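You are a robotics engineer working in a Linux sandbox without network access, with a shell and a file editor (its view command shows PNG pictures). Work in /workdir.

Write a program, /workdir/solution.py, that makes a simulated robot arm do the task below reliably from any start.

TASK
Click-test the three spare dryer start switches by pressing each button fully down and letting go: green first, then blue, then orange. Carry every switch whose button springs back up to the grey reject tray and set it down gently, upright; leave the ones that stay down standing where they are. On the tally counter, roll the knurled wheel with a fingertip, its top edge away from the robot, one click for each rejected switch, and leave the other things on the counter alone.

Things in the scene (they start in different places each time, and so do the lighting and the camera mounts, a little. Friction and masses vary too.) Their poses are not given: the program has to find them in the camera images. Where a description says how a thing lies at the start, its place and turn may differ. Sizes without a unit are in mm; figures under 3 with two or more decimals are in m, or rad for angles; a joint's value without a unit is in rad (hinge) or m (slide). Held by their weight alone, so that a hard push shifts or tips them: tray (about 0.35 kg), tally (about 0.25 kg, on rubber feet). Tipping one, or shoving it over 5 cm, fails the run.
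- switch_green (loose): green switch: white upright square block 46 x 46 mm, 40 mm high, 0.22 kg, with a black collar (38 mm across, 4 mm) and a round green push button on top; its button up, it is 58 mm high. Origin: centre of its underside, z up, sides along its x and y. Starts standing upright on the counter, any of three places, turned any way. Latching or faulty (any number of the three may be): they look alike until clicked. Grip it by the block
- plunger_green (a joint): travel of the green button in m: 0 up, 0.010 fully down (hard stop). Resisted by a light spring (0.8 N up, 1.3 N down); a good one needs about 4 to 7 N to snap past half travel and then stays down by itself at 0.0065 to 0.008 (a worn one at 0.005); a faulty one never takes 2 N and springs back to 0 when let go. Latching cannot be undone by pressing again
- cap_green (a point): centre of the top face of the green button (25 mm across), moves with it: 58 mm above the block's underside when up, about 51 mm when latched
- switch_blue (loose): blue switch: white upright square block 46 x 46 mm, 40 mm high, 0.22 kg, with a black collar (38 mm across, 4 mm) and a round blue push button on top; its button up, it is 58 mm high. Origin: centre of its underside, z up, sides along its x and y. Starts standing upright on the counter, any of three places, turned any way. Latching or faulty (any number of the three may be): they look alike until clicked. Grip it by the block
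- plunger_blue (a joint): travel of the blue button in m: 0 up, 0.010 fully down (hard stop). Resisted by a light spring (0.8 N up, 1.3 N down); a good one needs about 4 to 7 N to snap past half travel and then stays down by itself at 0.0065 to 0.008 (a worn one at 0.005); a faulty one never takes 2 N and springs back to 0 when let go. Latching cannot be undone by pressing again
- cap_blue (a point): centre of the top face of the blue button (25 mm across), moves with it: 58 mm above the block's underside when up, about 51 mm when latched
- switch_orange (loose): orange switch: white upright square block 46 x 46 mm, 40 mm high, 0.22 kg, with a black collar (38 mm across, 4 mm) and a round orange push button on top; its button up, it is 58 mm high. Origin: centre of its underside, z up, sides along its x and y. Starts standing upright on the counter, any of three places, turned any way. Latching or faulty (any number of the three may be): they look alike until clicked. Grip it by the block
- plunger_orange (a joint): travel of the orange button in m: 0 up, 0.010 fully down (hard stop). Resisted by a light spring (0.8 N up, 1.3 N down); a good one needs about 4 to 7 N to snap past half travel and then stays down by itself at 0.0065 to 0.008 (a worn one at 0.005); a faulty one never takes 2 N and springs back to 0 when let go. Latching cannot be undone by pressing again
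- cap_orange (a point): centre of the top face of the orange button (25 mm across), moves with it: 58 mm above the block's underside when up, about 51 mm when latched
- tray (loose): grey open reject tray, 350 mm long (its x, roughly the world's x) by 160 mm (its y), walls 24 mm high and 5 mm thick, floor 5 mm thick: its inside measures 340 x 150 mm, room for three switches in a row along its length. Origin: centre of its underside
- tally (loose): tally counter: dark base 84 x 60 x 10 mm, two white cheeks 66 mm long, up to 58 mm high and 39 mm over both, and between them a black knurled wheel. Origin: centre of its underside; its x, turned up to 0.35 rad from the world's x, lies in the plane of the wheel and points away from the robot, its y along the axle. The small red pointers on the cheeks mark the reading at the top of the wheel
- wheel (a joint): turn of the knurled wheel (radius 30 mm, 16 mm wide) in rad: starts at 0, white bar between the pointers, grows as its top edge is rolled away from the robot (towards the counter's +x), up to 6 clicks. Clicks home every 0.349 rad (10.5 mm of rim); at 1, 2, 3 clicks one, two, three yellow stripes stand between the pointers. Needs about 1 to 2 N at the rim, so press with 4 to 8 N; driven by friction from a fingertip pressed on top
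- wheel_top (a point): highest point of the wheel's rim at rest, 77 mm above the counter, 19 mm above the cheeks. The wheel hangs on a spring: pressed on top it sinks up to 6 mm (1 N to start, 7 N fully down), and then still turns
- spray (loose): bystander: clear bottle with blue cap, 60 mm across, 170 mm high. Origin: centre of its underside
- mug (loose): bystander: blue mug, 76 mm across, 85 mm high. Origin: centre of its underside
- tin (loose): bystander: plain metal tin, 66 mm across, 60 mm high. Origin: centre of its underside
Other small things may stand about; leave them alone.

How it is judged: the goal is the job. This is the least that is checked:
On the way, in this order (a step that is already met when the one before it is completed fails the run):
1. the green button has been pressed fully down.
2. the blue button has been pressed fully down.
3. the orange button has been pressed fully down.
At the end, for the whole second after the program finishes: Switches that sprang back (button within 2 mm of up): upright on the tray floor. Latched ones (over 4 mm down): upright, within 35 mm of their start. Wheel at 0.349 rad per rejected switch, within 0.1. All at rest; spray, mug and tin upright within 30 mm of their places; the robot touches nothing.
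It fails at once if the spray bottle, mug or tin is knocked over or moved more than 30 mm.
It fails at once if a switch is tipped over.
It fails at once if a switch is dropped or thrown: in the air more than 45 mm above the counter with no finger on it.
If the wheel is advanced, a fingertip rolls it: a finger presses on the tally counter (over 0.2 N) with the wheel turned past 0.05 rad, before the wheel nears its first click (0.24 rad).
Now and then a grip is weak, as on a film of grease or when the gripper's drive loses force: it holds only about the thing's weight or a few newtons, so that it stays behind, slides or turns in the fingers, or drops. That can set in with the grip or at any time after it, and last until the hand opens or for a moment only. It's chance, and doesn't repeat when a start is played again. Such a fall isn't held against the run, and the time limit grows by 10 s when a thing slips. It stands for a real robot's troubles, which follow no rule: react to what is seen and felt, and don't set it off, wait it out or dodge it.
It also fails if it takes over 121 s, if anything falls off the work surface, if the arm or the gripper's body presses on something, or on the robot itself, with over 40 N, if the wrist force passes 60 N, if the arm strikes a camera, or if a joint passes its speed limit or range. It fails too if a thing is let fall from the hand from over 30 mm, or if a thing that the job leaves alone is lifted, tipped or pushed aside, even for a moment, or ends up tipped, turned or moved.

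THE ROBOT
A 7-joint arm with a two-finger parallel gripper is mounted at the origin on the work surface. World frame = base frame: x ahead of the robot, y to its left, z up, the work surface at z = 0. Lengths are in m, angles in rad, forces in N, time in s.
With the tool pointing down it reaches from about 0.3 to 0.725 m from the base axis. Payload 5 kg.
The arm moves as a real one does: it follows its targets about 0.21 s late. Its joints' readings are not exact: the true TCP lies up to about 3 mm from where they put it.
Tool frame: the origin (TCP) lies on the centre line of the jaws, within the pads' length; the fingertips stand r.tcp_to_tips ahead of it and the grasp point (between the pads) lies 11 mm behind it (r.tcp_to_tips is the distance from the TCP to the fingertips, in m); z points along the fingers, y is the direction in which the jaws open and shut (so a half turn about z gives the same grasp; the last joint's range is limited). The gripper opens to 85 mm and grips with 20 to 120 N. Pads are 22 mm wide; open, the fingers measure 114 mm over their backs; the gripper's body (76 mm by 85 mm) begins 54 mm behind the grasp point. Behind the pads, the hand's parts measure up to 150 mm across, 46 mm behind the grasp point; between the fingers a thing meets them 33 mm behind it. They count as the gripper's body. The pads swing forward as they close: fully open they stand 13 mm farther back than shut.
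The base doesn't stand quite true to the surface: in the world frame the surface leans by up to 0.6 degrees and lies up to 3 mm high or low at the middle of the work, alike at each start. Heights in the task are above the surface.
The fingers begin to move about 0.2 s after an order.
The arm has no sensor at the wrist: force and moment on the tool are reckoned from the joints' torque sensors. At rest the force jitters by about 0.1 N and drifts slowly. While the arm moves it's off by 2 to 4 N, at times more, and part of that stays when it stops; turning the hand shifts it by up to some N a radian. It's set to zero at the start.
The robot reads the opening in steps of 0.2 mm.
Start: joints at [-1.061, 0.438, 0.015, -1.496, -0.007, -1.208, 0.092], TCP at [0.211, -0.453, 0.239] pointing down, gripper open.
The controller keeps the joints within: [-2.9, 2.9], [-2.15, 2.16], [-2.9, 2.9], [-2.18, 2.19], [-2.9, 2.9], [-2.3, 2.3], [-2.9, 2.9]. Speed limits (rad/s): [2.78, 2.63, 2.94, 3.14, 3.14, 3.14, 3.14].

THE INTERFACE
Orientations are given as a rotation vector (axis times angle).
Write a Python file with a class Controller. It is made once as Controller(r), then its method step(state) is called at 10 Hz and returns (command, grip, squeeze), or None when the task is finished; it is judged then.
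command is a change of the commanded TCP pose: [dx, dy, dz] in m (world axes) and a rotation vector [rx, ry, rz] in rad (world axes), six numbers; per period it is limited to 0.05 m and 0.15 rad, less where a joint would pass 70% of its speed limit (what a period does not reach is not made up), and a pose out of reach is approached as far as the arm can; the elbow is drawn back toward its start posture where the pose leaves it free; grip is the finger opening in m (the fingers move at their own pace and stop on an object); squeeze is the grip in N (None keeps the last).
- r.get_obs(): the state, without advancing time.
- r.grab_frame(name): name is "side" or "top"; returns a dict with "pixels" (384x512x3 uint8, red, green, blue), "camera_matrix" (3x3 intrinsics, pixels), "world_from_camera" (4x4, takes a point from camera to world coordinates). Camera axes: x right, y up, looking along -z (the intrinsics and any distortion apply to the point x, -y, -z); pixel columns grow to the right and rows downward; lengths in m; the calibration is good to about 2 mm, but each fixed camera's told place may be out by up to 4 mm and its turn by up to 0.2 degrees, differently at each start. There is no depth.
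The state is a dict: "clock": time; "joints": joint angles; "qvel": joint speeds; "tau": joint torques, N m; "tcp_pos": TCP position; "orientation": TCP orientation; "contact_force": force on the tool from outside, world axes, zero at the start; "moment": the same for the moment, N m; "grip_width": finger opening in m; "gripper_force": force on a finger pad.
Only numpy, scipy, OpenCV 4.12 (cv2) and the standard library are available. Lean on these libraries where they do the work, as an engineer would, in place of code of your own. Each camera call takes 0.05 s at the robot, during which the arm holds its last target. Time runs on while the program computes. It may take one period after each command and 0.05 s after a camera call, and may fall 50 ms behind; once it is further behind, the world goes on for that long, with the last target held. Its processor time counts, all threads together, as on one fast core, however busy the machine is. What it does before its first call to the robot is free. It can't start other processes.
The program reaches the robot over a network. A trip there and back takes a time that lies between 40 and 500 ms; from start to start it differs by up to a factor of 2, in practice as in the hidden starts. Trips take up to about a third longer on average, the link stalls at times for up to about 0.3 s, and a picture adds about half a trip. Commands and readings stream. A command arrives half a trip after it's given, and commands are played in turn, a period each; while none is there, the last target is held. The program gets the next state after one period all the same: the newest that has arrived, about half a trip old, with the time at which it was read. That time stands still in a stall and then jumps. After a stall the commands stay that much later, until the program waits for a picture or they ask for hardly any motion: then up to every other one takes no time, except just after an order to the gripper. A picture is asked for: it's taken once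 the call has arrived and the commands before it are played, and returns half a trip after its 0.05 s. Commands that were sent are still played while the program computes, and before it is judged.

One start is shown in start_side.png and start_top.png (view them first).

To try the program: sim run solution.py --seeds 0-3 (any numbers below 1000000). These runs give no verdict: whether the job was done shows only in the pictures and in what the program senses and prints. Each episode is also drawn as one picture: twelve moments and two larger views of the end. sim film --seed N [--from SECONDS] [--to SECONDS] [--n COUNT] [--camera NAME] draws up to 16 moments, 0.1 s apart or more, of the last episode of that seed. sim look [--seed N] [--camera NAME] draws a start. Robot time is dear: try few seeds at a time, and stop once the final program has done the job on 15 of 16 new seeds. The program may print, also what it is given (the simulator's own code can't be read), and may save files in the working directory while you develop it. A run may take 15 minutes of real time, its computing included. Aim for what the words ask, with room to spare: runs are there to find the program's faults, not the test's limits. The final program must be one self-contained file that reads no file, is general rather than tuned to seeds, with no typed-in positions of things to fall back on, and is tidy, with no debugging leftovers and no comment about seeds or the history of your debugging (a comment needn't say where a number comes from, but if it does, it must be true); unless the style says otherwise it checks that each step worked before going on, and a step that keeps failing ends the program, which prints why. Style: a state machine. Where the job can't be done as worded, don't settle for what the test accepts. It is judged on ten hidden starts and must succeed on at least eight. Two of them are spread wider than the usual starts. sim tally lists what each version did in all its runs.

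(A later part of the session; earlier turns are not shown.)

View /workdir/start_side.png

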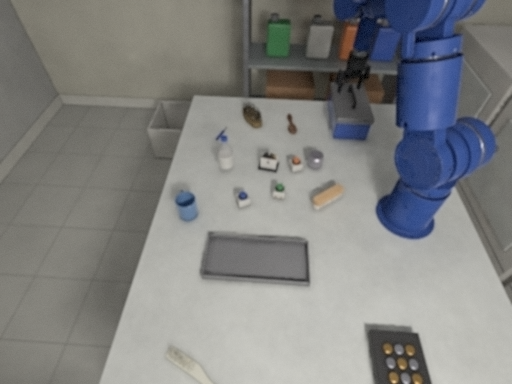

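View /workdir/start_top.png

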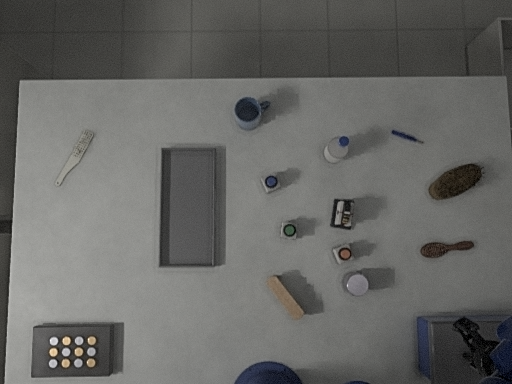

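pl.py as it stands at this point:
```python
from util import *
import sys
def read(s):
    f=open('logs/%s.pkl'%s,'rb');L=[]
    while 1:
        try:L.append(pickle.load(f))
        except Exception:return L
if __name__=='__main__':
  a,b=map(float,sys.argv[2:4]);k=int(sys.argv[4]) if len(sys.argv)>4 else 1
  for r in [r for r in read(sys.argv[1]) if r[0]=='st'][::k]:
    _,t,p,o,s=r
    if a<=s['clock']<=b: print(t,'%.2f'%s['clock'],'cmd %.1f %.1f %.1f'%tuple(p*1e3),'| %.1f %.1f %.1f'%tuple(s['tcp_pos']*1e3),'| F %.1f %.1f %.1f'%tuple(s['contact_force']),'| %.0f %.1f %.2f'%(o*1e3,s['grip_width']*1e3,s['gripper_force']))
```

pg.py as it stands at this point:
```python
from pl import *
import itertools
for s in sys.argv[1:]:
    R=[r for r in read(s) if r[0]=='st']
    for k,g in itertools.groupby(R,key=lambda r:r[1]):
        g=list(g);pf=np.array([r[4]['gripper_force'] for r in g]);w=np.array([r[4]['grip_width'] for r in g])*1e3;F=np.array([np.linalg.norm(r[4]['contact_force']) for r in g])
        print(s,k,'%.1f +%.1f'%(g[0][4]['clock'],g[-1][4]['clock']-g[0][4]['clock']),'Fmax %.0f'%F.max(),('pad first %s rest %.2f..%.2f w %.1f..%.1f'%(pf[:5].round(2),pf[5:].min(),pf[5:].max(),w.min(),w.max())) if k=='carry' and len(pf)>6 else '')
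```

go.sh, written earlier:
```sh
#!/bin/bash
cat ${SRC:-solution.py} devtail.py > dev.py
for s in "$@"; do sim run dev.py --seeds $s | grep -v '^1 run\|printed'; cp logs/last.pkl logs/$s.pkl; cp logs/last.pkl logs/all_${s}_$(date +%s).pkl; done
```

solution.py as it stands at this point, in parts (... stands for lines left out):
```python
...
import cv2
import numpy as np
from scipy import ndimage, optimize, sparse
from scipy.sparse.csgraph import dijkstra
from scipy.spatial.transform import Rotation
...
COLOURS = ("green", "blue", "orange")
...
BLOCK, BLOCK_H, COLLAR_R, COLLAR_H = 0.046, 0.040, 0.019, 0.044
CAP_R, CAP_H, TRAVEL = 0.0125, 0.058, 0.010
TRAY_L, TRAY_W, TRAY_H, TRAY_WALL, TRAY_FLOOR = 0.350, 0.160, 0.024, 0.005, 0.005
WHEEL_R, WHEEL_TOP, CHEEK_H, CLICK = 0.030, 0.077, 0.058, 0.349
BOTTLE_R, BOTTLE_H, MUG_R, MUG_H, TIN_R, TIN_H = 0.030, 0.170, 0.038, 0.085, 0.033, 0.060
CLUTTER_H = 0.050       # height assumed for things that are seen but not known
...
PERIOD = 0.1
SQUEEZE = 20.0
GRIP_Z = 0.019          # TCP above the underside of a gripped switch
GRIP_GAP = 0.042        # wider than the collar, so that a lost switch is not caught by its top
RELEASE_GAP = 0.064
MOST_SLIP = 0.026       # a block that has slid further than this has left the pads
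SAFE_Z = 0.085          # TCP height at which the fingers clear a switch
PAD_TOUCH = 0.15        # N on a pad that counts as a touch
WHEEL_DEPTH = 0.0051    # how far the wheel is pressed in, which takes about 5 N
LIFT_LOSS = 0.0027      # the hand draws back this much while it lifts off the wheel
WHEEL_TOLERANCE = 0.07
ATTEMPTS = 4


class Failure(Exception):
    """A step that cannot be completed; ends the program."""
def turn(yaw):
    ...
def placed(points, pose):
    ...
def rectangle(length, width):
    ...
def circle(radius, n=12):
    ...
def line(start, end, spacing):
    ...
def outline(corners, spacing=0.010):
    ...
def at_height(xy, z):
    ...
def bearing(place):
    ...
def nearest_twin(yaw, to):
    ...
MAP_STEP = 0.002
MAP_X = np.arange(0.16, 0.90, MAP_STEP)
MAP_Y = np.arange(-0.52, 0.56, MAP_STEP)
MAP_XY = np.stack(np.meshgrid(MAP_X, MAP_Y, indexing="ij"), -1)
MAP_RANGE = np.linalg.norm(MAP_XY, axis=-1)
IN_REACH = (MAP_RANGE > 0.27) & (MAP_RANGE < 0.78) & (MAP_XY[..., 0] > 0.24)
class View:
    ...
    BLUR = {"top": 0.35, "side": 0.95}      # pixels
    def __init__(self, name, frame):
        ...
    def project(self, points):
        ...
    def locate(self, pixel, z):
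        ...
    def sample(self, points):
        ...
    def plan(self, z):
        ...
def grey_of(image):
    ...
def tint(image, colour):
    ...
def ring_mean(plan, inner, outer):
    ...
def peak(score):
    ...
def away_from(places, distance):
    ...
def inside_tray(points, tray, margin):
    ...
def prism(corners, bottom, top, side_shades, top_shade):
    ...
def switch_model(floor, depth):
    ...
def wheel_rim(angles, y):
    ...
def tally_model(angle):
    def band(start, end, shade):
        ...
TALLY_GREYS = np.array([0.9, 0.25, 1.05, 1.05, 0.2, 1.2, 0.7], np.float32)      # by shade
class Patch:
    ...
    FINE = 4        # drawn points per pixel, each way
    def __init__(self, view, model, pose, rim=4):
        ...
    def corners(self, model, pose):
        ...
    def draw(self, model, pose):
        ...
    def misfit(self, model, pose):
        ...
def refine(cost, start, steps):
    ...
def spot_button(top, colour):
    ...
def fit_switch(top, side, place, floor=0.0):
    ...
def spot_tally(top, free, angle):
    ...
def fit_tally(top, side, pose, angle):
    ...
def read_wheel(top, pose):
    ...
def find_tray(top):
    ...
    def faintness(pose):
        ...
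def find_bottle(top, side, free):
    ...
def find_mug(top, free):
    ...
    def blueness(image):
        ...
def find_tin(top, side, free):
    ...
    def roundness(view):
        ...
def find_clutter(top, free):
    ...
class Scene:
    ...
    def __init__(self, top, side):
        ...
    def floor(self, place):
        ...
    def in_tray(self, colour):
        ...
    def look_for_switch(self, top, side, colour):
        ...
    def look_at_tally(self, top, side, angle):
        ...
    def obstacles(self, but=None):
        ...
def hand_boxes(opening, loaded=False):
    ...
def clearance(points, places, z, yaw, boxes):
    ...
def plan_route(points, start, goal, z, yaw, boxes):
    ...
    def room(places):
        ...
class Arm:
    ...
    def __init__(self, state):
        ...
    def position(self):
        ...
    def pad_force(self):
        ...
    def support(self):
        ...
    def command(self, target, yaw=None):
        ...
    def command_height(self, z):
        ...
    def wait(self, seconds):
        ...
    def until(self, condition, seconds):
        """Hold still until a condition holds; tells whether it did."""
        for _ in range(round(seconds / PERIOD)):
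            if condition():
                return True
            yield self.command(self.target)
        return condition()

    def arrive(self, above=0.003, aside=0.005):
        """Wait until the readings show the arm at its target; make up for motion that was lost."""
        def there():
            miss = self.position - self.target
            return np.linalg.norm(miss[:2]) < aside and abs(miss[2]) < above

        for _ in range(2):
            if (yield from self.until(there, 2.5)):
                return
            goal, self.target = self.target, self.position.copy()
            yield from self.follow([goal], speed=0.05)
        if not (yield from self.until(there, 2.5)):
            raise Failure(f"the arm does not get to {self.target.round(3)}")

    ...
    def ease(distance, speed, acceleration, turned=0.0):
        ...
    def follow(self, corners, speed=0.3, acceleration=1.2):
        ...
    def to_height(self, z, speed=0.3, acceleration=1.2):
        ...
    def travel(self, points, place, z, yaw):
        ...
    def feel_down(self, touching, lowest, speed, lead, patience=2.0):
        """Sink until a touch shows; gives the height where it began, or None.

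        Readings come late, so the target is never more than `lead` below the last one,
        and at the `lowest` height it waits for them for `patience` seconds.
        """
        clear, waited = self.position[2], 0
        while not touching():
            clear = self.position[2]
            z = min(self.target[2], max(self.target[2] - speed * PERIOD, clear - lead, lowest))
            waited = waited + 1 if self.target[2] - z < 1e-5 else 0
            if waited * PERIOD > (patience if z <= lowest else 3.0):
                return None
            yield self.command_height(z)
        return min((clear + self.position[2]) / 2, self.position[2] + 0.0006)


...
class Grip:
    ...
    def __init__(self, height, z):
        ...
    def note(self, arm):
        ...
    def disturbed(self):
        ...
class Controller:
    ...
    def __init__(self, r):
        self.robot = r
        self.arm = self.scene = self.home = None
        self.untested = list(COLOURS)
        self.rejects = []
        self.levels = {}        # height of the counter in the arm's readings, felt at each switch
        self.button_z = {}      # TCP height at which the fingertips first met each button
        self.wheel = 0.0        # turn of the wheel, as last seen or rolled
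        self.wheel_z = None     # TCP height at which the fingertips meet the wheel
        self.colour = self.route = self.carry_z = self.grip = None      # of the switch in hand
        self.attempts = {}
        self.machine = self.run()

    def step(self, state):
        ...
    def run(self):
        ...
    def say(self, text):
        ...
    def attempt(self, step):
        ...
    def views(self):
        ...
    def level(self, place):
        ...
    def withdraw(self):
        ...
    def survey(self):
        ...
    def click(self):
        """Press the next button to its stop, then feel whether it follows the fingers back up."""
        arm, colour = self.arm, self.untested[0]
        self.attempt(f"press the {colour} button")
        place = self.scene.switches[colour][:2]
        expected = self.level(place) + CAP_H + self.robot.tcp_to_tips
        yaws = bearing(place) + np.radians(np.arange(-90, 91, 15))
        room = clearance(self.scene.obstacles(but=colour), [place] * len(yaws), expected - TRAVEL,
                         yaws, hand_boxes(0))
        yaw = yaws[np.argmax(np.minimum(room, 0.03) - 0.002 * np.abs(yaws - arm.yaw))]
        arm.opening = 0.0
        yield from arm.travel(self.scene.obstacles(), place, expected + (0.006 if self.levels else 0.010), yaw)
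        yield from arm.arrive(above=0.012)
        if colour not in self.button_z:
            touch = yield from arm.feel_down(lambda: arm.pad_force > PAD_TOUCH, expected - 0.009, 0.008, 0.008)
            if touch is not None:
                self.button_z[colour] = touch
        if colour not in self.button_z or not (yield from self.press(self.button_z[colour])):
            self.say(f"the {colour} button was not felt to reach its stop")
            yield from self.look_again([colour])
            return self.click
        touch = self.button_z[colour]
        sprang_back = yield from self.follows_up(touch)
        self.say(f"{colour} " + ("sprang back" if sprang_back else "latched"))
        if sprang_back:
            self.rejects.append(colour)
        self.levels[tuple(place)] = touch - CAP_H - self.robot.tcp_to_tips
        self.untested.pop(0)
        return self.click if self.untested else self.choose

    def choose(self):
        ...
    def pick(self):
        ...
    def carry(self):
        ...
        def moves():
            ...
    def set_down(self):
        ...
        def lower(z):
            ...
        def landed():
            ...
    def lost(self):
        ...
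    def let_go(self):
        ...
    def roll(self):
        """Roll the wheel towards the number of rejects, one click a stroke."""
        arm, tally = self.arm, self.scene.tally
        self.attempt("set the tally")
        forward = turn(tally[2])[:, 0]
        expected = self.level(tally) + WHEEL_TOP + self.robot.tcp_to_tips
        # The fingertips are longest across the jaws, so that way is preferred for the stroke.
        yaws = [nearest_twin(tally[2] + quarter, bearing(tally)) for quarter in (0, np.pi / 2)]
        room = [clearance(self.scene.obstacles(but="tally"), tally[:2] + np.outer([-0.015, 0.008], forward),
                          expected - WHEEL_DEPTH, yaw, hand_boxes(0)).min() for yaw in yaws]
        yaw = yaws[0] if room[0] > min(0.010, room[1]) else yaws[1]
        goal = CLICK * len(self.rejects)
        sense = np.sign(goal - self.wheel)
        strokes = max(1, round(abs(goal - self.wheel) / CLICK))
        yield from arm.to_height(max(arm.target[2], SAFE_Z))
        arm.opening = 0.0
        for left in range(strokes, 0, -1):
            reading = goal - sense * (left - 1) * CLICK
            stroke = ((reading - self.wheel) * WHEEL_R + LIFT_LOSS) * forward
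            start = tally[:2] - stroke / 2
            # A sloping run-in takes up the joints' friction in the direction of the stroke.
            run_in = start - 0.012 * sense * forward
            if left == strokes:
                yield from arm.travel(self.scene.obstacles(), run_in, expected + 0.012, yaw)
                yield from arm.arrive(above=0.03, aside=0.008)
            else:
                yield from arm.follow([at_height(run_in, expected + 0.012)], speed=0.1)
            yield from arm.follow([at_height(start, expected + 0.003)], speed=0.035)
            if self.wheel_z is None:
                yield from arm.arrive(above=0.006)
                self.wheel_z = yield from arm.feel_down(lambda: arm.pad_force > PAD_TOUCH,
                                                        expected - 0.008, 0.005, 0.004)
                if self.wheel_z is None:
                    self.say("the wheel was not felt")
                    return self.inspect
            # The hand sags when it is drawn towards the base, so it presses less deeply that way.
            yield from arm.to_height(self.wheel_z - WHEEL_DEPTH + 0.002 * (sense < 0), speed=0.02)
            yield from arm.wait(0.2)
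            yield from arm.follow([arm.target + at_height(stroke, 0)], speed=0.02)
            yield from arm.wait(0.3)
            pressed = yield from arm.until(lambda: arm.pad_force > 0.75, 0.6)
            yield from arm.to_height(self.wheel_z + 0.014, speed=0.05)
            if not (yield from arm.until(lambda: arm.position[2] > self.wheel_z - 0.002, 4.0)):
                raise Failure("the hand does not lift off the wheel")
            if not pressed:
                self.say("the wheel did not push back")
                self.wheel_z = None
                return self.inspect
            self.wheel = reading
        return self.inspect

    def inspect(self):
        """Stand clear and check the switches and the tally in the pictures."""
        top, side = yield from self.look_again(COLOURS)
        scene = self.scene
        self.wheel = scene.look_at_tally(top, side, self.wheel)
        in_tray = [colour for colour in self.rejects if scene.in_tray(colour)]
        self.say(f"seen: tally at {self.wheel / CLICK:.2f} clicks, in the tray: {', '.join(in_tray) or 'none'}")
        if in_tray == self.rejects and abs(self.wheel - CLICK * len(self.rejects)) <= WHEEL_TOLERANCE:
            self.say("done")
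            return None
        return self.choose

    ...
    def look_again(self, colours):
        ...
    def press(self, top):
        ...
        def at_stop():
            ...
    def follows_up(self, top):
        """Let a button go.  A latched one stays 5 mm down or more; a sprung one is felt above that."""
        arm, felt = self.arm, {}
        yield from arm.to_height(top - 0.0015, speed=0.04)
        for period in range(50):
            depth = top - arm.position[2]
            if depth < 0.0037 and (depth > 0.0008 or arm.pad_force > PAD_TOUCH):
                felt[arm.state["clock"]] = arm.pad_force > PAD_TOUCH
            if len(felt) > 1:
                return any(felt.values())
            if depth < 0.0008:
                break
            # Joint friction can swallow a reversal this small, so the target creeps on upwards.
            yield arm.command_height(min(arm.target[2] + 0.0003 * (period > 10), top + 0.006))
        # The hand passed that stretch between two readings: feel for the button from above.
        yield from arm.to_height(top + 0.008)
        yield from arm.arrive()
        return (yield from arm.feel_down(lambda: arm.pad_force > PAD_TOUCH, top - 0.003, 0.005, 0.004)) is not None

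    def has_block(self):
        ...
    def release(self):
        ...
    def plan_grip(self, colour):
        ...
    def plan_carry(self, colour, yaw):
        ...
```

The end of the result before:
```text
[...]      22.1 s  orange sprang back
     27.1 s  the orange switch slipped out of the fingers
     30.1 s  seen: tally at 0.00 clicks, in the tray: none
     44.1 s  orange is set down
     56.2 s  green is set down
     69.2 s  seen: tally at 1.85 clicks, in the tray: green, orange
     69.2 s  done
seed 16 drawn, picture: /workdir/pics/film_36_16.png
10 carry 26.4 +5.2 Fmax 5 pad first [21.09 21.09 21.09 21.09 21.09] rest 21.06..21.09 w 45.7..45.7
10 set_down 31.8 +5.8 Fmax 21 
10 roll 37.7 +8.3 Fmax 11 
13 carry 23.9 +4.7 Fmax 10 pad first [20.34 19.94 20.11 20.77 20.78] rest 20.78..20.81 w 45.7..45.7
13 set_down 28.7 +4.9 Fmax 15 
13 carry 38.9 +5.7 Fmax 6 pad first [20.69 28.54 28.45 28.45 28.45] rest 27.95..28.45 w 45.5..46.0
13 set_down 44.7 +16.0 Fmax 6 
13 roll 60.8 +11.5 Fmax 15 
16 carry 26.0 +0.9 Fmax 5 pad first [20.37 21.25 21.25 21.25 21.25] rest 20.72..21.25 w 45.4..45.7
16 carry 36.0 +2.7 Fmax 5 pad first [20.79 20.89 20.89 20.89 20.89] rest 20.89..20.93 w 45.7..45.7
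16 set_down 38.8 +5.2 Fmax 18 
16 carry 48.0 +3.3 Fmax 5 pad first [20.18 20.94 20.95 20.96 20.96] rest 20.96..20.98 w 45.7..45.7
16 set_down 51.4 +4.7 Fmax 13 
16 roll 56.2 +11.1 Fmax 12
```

```bash
cd /workdir; python3 pl.py 16 25.6 28.4 1; echo; python3 pl.py 13 38.4 46 2;python3 pl.py 13 46 60 6;  python3 pl.py 10 26 32 3; sim film --seed 16 --from 26 --to 28.5 --n 8
```

View /workdir/pics/film_34_13.png

```text
pick 25.65 cmd 591.2 5.0 19.9 | 589.0 4.7 17.8 | F 1.1 0.1 -0.3 | 42 78.0 0.00
pick 25.72 cmd 591.2 5.0 20.2 | 588.4 4.7 16.9 | F 1.7 0.7 0.3 | 42 78.0 0.00
pick 25.82 cmd 591.2 5.0 20.2 | 588.3 4.6 16.8 | F 0.5 0.7 -0.4 | 42 73.4 0.00
pick 25.96 cmd 591.2 5.0 20.2 | 590.8 4.8 18.5 | F 2.3 1.2 0.5 | 42 54.3 0.22
carry 26.02 cmd 591.2 5.0 22.3 | 591.6 4.9 19.1 | F 0.1 -0.3 1.2 | 42 45.7 20.37
carry 26.15 cmd 591.2 5.0 27.7 | 592.0 5.0 19.8 | F 1.9 0.3 -3.6 | 42 45.7 21.25
carry 26.26 cmd 591.2 5.0 35.4 | 592.7 5.0 20.6 | F 2.0 0.8 -3.5 | 42 45.7 21.25
carry 26.28 cmd 591.2 5.0 44.2 | 592.8 5.0 20.8 | F 2.2 0.7 -3.1 | 42 45.7 21.25
carry 26.41 cmd 591.2 5.0 53.0 | 592.8 5.0 21.0 | F 1.9 1.2 -4.1 | 42 45.7 21.25
carry 26.55 cmd 591.2 5.0 60.7 | 590.8 4.8 21.7 | F 1.1 0.8 -3.5 | 42 45.7 21.25
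carry 26.65 cmd 591.2 5.0 66.2 | 588.8 4.8 22.8 | F 2.1 0.3 -3.7 | 42 45.7 21.25
carry 26.72 cmd 591.2 5.0 68.2 | 588.1 4.8 26.0 | F 1.8 1.9 -3.1 | 42 45.7 21.24
carry 26.86 cmd 591.2 5.0 68.2 | 590.0 4.7 40.3 | F 2.4 1.5 -1.7 | 42 45.7 20.75
carry 26.93 cmd 591.2 5.0 68.2 | 591.2 4.6 47.9 | F 1.3 0.3 -1.5 | 42 45.4 20.72
lost 27.07 cmd 591.2 5.0 76.5 | 592.3 4.6 60.3 | F 2.0 -0.0 0.7 | 42 42.1 0.00
lost 27.12 cmd 591.2 5.0 91.8 | 592.2 4.6 63.5 | F 0.6 0.0 0.6 | 42 42.1 0.00
lost 27.26 cmd 591.2 5.0 100.0 | 591.8 4.7 67.2 | F 0.9 -0.2 0.9 | 42 42.1 0.00
inspect 27.36 cmd 591.2 5.0 103.1 | 591.2 4.6 67.8 | F 0.8 0.0 -0.1 | 42 42.1 0.00
inspect 27.46 cmd 591.2 5.0 110.0 | 590.2 4.6 69.5 | F 1.6 0.7 -0.7 | 42 42.1 0.00
inspect 27.55 cmd 591.2 5.0 116.9 | 589.7 4.6 75.7 | F -0.1 -0.1 -0.6 | 42 42.1 0.00
inspect 27.66 cmd 591.2 5.0 120.0 | 591.3 4.7 88.2 | F 1.3 -0.7 -1.7 | 42 42.1 0.00
inspect 27.76 cmd 590.7 1.3 121.3 | 592.7 4.7 98.3 | F 1.2 0.4 0.5 | 42 42.1 0.00
inspect 27.87 cmd 589.2 -9.4 125.0 | 592.0 4.6 104.6 | F 3.5 -0.2 1.2 | 42 42.1 0.00
inspect 27.96 cmd 586.3 -26.3 130.8 | 591.2 4.6 109.1 | F 1.5 -0.6 -0.9 | 42 42.1 0.00
inspect 28.05 cmd 581.8 -48.6 138.3 | 591.3 4.6 114.1 | F 1.6 1.1 -0.5 | 42 42.1 0.00
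inspect 28.17 cmd 575.2 -75.4 147.0 | 591.5 4.1 119.0 | F 1.9 0.6 1.1 | 42 42.1 0.00
inspect 28.23 cmd 566.0 -105.6 156.7 | 590.9 3.2 120.8 | F 0.5 1.2 0.4 | 42 42.1 0.00
inspect 28.34 cmd 553.9 -138.5 166.8 | 589.1 -3.5 124.1 | F 2.3 1.2 0.8 | 42 42.1 0.00

pick 38.50 cmd 442.6 -207.7 19.8 | 441.6 -207.6 17.4 | F 2.7 -1.0 0.9 | 42 78.0 0.00
pick 38.66 cmd 442.6 -207.7 19.8 | 440.8 -207.3 17.2 | F 4.0 -0.8 0.6 | 42 67.7 0.00
carry 38.88 cmd 442.6 -207.7 21.8 | 442.1 -207.7 18.2 | F 2.0 -1.1 -1.6 | 42 46.0 20.69
carry 39.08 cmd 442.6 -207.7 34.9 | 443.5 -208.2 19.5 | F 2.1 -2.2 -1.7 | 42 45.5 28.45
carry 39.27 cmd 442.6 -207.7 52.6 | 443.1 -208.1 20.3 | F 1.8 -2.5 -1.5 | 42 45.5 28.45
carry 39.37 cmd 442.6 -207.7 65.7 | 442.6 -208.0 20.7 | F 3.0 -1.5 -2.1 | 42 45.5 28.45
carry 39.71 cmd 442.6 -207.7 67.8 | 441.8 -207.8 36.5 | F 2.0 -1.7 -2.8 | 42 45.5 28.43
carry 39.91 cmd 442.6 -207.7 67.8 | 442.8 -208.1 51.8 | F 3.2 -1.2 -2.7 | 42 45.5 28.43
carry 40.09 cmd 443.1 -201.1 67.8 | 443.2 -208.3 63.2 | F 2.8 -1.4 -1.3 | 42 45.5 28.44
carry 40.27 cmd 444.4 -182.7 67.8 | 443.0 -208.2 67.6 | F 3.6 -1.9 -2.0 | 42 45.5 28.44
carry 40.51 cmd 446.5 -155.0 67.8 | 442.6 -207.6 68.1 | F 2.0 -2.6 -2.2 | 42 45.5 28.44
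carry 40.68 cmd 449.1 -120.2 67.8 | 444.2 -203.3 68.5 | F 4.5 -1.4 -3.0 | 42 45.5 28.44
carry 40.91 cmd 452.0 -80.7 67.8 | 444.3 -183.9 68.8 | F 2.9 -3.0 -1.9 | 42 45.5 28.44
carry 41.07 cmd 455.1 -38.9 67.8 | 445.9 -163.4 68.6 | F 2.7 -1.3 -2.4 | 42 45.5 28.44
carry 41.24 cmd 458.2 2.9 67.8 | 448.1 -135.5 68.7 | F 3.0 -1.5 -2.2 | 42 45.5 28.44
carry 41.48 cmd 461.1 42.3 67.8 | 451.5 -91.8 68.8 | F 2.5 -1.3 -2.5 | 42 45.5 28.44
carry 41.71 cmd 463.7 77.1 67.8 | 455.1 -43.9 68.9 | F 1.7 -2.6 -2.9 | 42 45.5 28.44
carry 41.90 cmd 465.7 104.8 67.8 | 456.7 -4.1 69.1 | F 2.3 -0.4 -1.2 | 42 45.5 28.03
carry 42.11 cmd 467.1 123.2 67.8 | 461.2 37.4 71.3 | F 3.4 0.4 -1.8 | 42 45.5 27.97
carry 42.29 cmd 467.6 129.8 67.8 | 464.5 70.0 72.2 | F 2.7 0.2 -2.0 | 42 45.5 27.95
carry 42.50 cmd 473.8 138.8 67.8 | 465.9 99.4 71.8 | F 2.2 -2.0 -2.4 | 42 45.5 27.95
carry 42.69 cmd 489.9 162.0 67.8 | 467.1 116.9 69.4 | F 2.0 -1.2 -1.7 | 42 45.5 27.95
carry 42.91 cmd 511.8 193.8 67.8 | 467.9 126.2 68.6 | F 2.6 -0.8 -2.1 | 42 45.5 27.95
carry 43.09 cmd 535.8 228.4 67.8 | 473.6 136.1 69.1 | F 2.0 -0.8 -2.8 | 42 45.5 27.95
carry 43.30 cmd 557.8 260.1 67.8 | 488.8 158.3 68.8 | F 3.0 -2.3 -2.9 | 42 45.5 27.96
carry 43.48 cmd 573.8 283.3 67.8 | 507.6 185.4 68.7 | F 3.6 -0.8 -2.2 | 42 45.5 27.95
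carry 43.68 cmd 580.1 292.3 67.8 | 530.8 219.2 68.6 | F 1.3 -2.0 -2.7 | 42 45.5 27.96
carry 43.88 cmd 577.8 301.1 67.8 | 551.9 250.5 68.2 | F 2.3 -1.3 -2.6 | 42 45.5 27.95
carry 44.11 cmd 573.5 317.4 67.8 | 571.3 279.5 67.4 | F 1.8 -0.8 -1.6 | 42 45.5 27.96
carry 44.27 cmd 571.3 326.2 67.8 | 577.6 289.7 66.8 | F 2.5 -1.5 -1.7 | 42 45.5 27.96
carry 44.50 cmd 571.3 326.2 67.8 | 578.1 298.6 68.8 | F 3.5 -3.0 -2.2 | 42 45.5 27.95
set_down 44.68 cmd 571.3 326.2 66.6 | 574.7 313.4 68.9 | F 1.9 -1.5 -1.7 | 42 45.5 27.96
set_down 44.91 cmd 571.3 326.2 59.8 | 571.2 324.6 67.9 | F 1.8 -1.3 -1.5 | 42 45.5 27.96
set_down 45.09 cmd 571.3 326.2 53.0 | 571.2 325.5 68.1 | F 2.2 -2.4 -1.4 | 42 45.5 27.95
set_down 45.31 cmd 571.3 326.2 51.8 | 571.0 326.1 67.7 | F 3.8 -1.9 -1.7 | 42 45.5 27.95
set_down 45.49 cmd 571.3 326.2 51.8 | 571.7 326.8 63.3 | F 1.6 -1.5 -1.3 | 42 45.5 27.97
set_down 45.68 cmd 571.3 326.2 51.8 | 570.8 326.9 55.7 | F 3.6 -1.3 -1.9 | 42 45.5 27.97
set_down 45.88 cmd 571.3 326.2 51.5 | 570.5 327.3 52.9 | F 3.6 -1.6 -1.8 | 42 45.5 27.97
set_down 46.08 cmd 571.3 326.2 50.9 | 571.1 326.3 52.5 | F 3.9 -1.2 -1.3 | 42 45.5 27.97
set_down 46.70 cmd 571.3 326.2 49.3 | 571.4 325.9 51.5 | F 4.3 -1.7 -0.6 | 42 45.5 27.97
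set_down 47.31 cmd 571.3 326.2 48.0 | 571.2 325.8 49.3 | F 1.8 -1.8 -2.3 | 42 45.5 27.97
set_down 47.90 cmd 571.3 326.2 46.6 | 571.5 325.9 48.8 | F 1.5 -2.9 -1.4 | 42 45.5 27.97
set_down 48.51 cmd 571.3 326.2 44.8 | 571.3 325.8 46.9 | F 2.8 -2.1 -1.1 | 42 45.5 27.97
set_down 49.06 cmd 571.3 326.2 43.6 | 571.2 325.7 45.0 | F 2.5 -1.4 -1.2 | 42 45.5 27.97
set_down 49.70 cmd 571.3 326.2 42.3 | 571.5 326.0 44.5 | F 1.7 -1.8 -1.5 | 42 45.5 27.97
set_down 50.25 cmd 571.3 326.2 40.6 | 571.4 325.8 42.8 | F 1.3 -1.5 -1.2 | 42 45.5 27.97
set_down 50.89 cmd 571.3 326.2 39.4 | 571.2 325.8 40.9 | F 2.7 -1.1 -1.4 | 42 45.5 27.97
set_down 51.47 cmd 571.3 326.2 38.2 | 571.5 325.9 40.3 | F 2.5 -0.4 -2.6 | 42 45.5 27.97
set_down 52.08 cmd 571.3 326.2 36.7 | 571.4 325.9 38.9 | F 1.6 -0.5 -2.6 | 42 45.5 27.97
set_down 52.67 cmd 571.3 326.2 35.1 | 571.3 325.8 37.0 | F 3.0 -1.8 -2.2 | 42 45.5 27.97
set_down 53.29 cmd 571.3 326.2 33.9 | 570.8 325.6 35.0 | F 1.6 -1.9 -1.8 | 42 45.5 27.97
set_down 53.89 cmd 571.3 326.2 32.7 | 571.5 326.0 34.9 | F 3.2 -0.5 -1.4 | 42 45.5 27.97
set_down 54.50 cmd 571.3 326.2 31.0 | 571.5 326.1 33.2 | F 2.5 -0.2 -2.4 | 42 45.5 27.97
set_down 55.06 cmd 571.3 326.2 29.8 | 570.9 325.8 31.1 | F 1.6 -1.2 -1.1 | 42 45.5 27.97
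set_down 55.67 cmd 571.3 326.2 28.6 | 571.3 326.2 30.5 | F 2.4 -1.9 -1.7 | 42 45.5 27.97
set_down 56.29 cmd 571.3 326.2 27.3 | 571.7 326.2 29.5 | F 2.9 -1.3 -2.0 | 42 45.5 27.97
set_down 56.88 cmd 571.3 326.2 25.8 | 571.0 326.0 27.4 | F 2.8 -2.0 -1.9 | 42 45.5 27.97
set_down 57.45 cmd 571.3 326.2 25.3 | 571.1 326.2 26.2 | F 3.2 -1.2 -2.1 | 42 45.5 27.97
set_down 58.07 cmd 571.3 326.2 24.3 | 571.3 326.3 25.9 | F 3.5 -1.0 -2.0 | 42 45.5 27.97
set_down 58.71 cmd 571.3 326.2 23.8 | 571.9 325.3 24.9 | F 2.4 -1.8 3.5 | 42 45.5 27.40
set_down 59.30 cmd 571.3 326.2 22.9 | 571.5 325.1 24.5 | F 2.4 -3.1 4.1 | 42 45.5 27.79
set_down 59.90 cmd 571.3 326.2 25.2 | 571.4 325.2 23.2 | F 2.7 -1.6 2.9 | 64 45.5 28.04
pick 26.02 cmd 435.6 -65.3 19.8 | 433.7 -65.4 17.5 | F 0.7 -2.1 0.4 | 42 78.0 0.00
pick 26.27 cmd 435.6 -65.3 19.8 | 434.2 -65.5 17.6 | F 1.1 -2.7 -0.6 | 42 59.2 0.00
carry 26.62 cmd 435.6 -65.3 27.3 | 436.9 -65.6 20.2 | F 1.0 -1.6 -2.7 | 42 45.7 21.09
carry 26.86 cmd 435.6 -65.3 52.6 | 436.0 -65.6 20.1 | F -0.3 -0.9 -2.7 | 42 45.7 21.09
carry 27.22 cmd 435.6 -65.3 67.8 | 433.7 -65.5 21.3 | F 0.7 -2.6 -1.7 | 42 45.7 21.07
carry 27.52 cmd 435.6 -65.3 67.8 | 435.2 -65.7 43.2 | F 1.4 -1.6 -2.4 | 42 45.7 21.06
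carry 27.80 cmd 430.9 -52.7 67.8 | 436.5 -65.7 64.2 | F 0.8 -2.2 -0.5 | 42 45.7 21.08
carry 27.93 cmd 413.7 -7.0 67.8 | 436.0 -65.6 67.0 | F 0.9 -1.2 -3.0 | 42 45.7 21.08
carry 28.41 cmd 399.4 31.3 67.8 | 435.5 -63.2 68.6 | F 0.8 -0.7 -2.4 | 42 45.7 21.08
carry 28.72 cmd 398.1 44.4 67.8 | 424.4 -37.6 68.3 | F 0.8 -1.9 -3.3 | 42 45.7 21.08
carry 29.01 cmd 398.1 69.4 67.8 | 408.5 7.2 68.9 | F 0.7 -2.1 -3.3 | 42 45.7 21.08
carry 29.32 cmd 400.8 79.7 67.8 | 399.1 33.9 68.7 | F -0.2 -2.5 -2.8 | 42 45.7 21.08
carry 29.57 cmd 413.2 113.8 67.8 | 397.0 48.9 69.0 | F 0.5 -2.4 -3.1 | 42 45.7 21.08
carry 29.84 cmd 432.1 165.9 67.8 | 400.1 69.6 69.8 | F 0.2 -2.2 -1.5 | 42 45.7 21.08
carry 30.21 cmd 453.6 225.2 67.8 | 405.3 88.1 68.6 | F 0.9 -2.9 -2.7 | 42 45.7 21.08
carry 30.50 cmd 473.9 280.9 67.8 | 419.3 125.0 68.9 | F 0.5 -4.0 -1.1 | 42 45.7 21.07
carry 30.82 cmd 488.9 322.3 67.8 | 441.1 184.7 68.9 | F 0.6 -1.5 -1.2 | 42 45.7 21.07
carry 31.12 cmd 494.7 338.4 67.8 | 462.3 243.6 68.7 | F 0.6 -1.9 -2.3 | 42 45.7 21.07
carry 31.32 cmd 494.7 338.4 67.8 | 474.5 278.0 68.5 | F 0.6 -1.8 -2.7 | 42 45.7 21.08
carry 31.63 cmd 494.7 338.4 67.8 | 489.4 320.7 68.0 | F 0.4 -1.2 -2.9 | 42 45.7 21.08
set_down 32.00 cmd 494.7 338.4 60.2 | 494.1 337.2 68.2 | F 2.1 -2.1 -2.9 | 42 45.7 21.08
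picture: /workdir/pics/part_0_16.png
```

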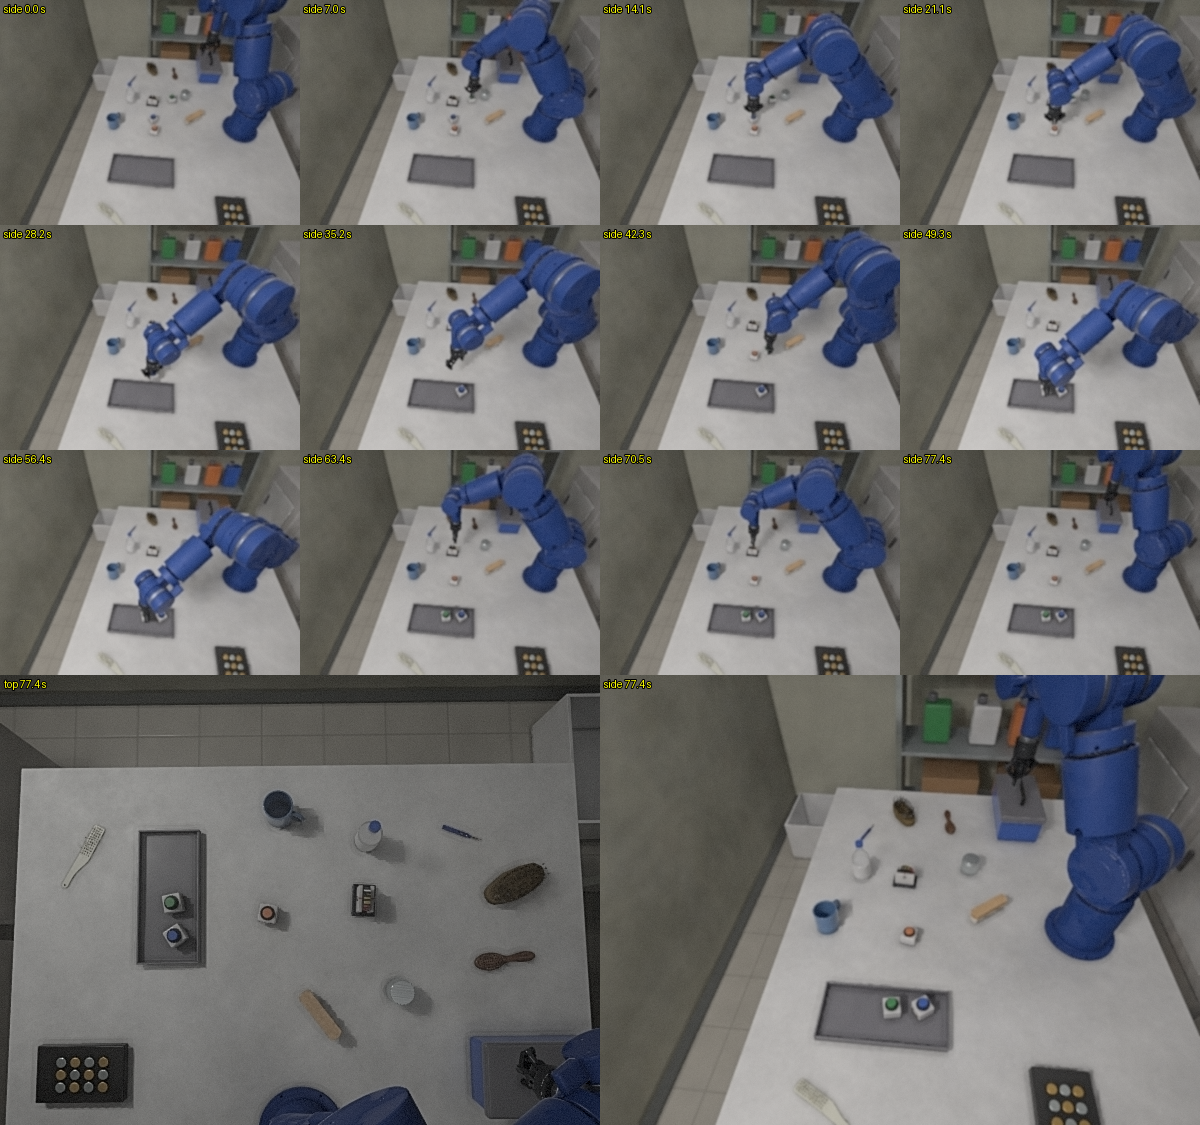

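```bash
cd /workdir; python3 - <<'E'
s=open('solution.py').read()
def rep(a,b):
    global s
    assert s.count(a)==1,a
    s=s.replace(a,b)
rep("        return min((clear + self.position[2]) / 2, self.position[2] + 0.0006)\n","        # When readings were missed, err on the high side, which presses less.\n        return max((clear + self.position[2]) / 2, clear - 0.0006)\n")
rep("        touch = self.button_z[colour]\n        sprang_back = yield from self.follows_up(touch)\n","        top = arm.position[2] + TRAVEL\n        sprang_back = yield from self.follows_up(top)\n")
rep("= touch - CAP_H - self.robot","= top - CAP_H - self.robot")
rep("""        yield from arm.to_height(top + 0.008)
        yield from arm.arrive()
""","""        yield from arm.to_height(top + 0.012)
        yield from arm.arrive(above=0.008)
""")
rep("LIFT_LOSS = 0.0027 ","LIFT_LOSS = 0.0032 ")
rep("            start = tally[:2] - stroke / 2\n","""            # The fingertips' leading edge would push the tally along, so the stroke starts a little ahead.
            start = tally[:2] - stroke / 2 + 0.002 * sense * forward
""")
rep("self.wheel_z - WHEEL_DEPTH + 0.002","self.wheel_z - self.wheel_depth + 0.002")
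rep("        self.colour = self.route","        self.wheel_depth = WHEEL_DEPTH\n        self.colour = self.route")
rep("""        scene = self.scene
        self.wheel = scene.look_at_tally(top, side, self.wheel)
""","""        scene, before = self.scene, self.scene.tally
        self.wheel = scene.look_at_tally(top, side, self.wheel)
        if np.linalg.norm(scene.tally[:2] - before[:2]) > 0.005:
            self.say("the tally has slid; a firmer press will hold it down")
            self.wheel_depth = WHEEL_DEPTH + 0.0008
""")
rep("np.outer([-0.015, 0.008], forward)","np.outer([-0.017, 0.009], forward)")
rep("    def arrive(self, above=0.003, aside=0.005):","    def arrive(self, above, aside=0.005):")
open('solution.py','w').write(s)
E
./go.sh 17 20 21 22 23 24; python3 pg.py 17 20 21 22 23 24 | grep -E "carry|set_d|roll"
```

```text
seed 17: ran (69.54 s, 1.32 s of it while the program computed)
  peaks (forces smoothed over 0.04 s; joint_speed as a share of its limit): {'wrist_N': 21.2, 'joint_speed': 0.37}
     10.4 s  green latched
     17.5 s  blue sprang back
     23.4 s  orange sprang back
     36.6 s  orange is set down
     46.6 s  the blue switch may have slid in the fingers
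     52.6 s  blue is set down
     66.9 s  seen: tally at 1.93 clicks, in the tray: blue, orange
     66.9 s  done
seed 17 drawn, picture: /workdir/pics/film_37_17.png
seed 20: ran (10.14 s, 3.48 s of it while the program computed)
  peaks (forces smoothed over 0.04 s; joint_speed as a share of its limit): {'wrist_N': 0.23, 'joint_speed': 0.01}
      0.0 s  the tally counter is not to be seen
      1.8 s  the tally counter is not to be seen
      3.9 s  the tally counter is not to be seen
      6.0 s  the tally counter is not to be seen
      8.0 s  stopping: 4 attempts to find the things have failed
seed 20 drawn, picture: /workdir/pics/film_38_20.png
seed 21: ran (70.49 s, 2.56 s of it while the program computed)
  peaks (forces smoothed over 0.04 s; joint_speed as a share of its limit): {'wrist_N': 19.18, 'joint_speed': 0.37}
      9.1 s  green latched
     14.7 s  blue sprang back
     20.4 s  orange latched
     26.9 s  the fingers did not get a firm grip on the blue block
     30.7 s  seen: tally at -0.01 clicks, in the tray: none
     38.6 s  the fingers did not get a firm grip on the blue block
     42.3 s  seen: tally at -0.03 clicks, in the tray: none
     58.6 s  blue is set down
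     67.8 s  seen: tally at 0.89 clicks, in the tray: blue
     67.8 s  done
seed 21 drawn, picture: /workdir/pics/film_39_21.png
seed 22: ran (92.71 s, 1.47 s of it while the program computed)
  peaks (forces smoothed over 0.04 s; joint_speed as a share of its limit): {'wrist_N': 31.31, 'joint_speed': 0.39}
      8.8 s  green sprang back
     14.7 s  blue sprang back
     21.0 s  orange sprang back
     36.5 s  orange is set down
     48.4 s  green is set down
     54.6 s  the fingers did not get a firm grip on the blue block
     58.2 s  seen: tally at -0.01 clicks, in the tray: green, orange
     72.1 s  blue is set down
     90.1 s  seen: tally at 3.05 clicks, in the tray: green, blue, orange
     90.1 s  done
seed 22 drawn, picture: /workdir/pics/film_40_22.png
seed 23: ran (48.01 s, 1.01 s of it while the program computed)
  peaks (forces smoothed over 0.04 s; joint_speed as a share of its limit): {'wrist_N': 8.14, 'joint_speed': 0.29}
      9.4 s  green sprang back
     15.3 s  blue latched
     20.9 s  orange latched
     39.4 s  the green switch was not felt to land
     45.2 s  stopping: the green switch is not to be seen standing upright
seed 23 drawn, picture: /workdir/pics/film_41_23.png
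seed 24: ran (69.71 s, 1.53 s of it while the program computed)
  peaks (forces smoothed over 0.04 s; joint_speed as a share of its limit): {'wrist_N': 24.88, 'joint_speed': 0.32}
     11.4 s  green sprang back
     17.7 s  blue latched
     23.6 s  orange sprang back
     37.6 s  green is set down
     52.3 s  orange is set down
     67.1 s  seen: tally at 1.95 clicks, in the tray: green, orange
     67.1 s  done
seed 24 drawn, picture: /workdir/pics/film_42_24.png
17 carry 28.0 +3.3 Fmax 4 pad first [20.56 20.57 20.57 20.57 20.57] rest 20.56..20.58 w 46.7..46.7
17 set_down 31.4 +5.2 Fmax 19 
17 carry 41.2 +5.3 Fmax 19 pad first [21.24 21.18 21.18 21.34 21.55] rest 20.71..27.61 w 45.0..45.7
17 set_down 46.6 +5.9 Fmax 21 
17 roll 52.6 +12.5 Fmax 17 
21 carry 48.2 +5.2 Fmax 15 pad first [20.19 19.66 19.42 19.51 19.74] rest 20.54..20.57 w 46.4..46.4
21 set_down 53.6 +4.9 Fmax 17 
21 roll 58.6 +7.3 Fmax 13 
22 carry 27.1 +3.7 Fmax 5 pad first [21.73 21.73 21.73 21.73 21.73] rest 21.73..21.74 w 45.7..45.7
22 set_down 30.9 +5.6 Fmax 12 
22 carry 40.5 +3.6 Fmax 35 pad first [23.18 20.88 20.38 20.28 20.74] rest 20.80..20.81 w 45.7..45.7
22 set_down 44.2 +4.1 Fmax 11 
22 carry 63.4 +4.4 Fmax 15 pad first [19.35 20.36 20.36 20.36 20.36] rest 20.36..20.40 w 46.5..46.7
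22 set_down 67.9 +4.1 Fmax 12 
22 roll 72.1 +15.8 Fmax 17 
23 carry 25.1 +4.9 Fmax 8 pad first [21.11 21.11 21.11 21.11 21.11] rest 21.08..21.11 w 45.7..45.7
23 set_down 30.0 +9.2 Fmax 7 
24 carry 28.8 +3.0 Fmax 4 pad first [21.35 21.35 21.35 21.35 21.35] rest 21.34..21.36 w 46.0..46.0
24 set_down 31.9 +5.6 Fmax 14 
24 carry 42.0 +4.8 Fmax 22 pad first [22.26 22.58 22.96 23.18 23.33] rest 21.03..21.05 w 45.7..45.7
24 set_down 46.9 +5.3 Fmax 24 
24 roll 52.3 +12.9 Fmax 17
```

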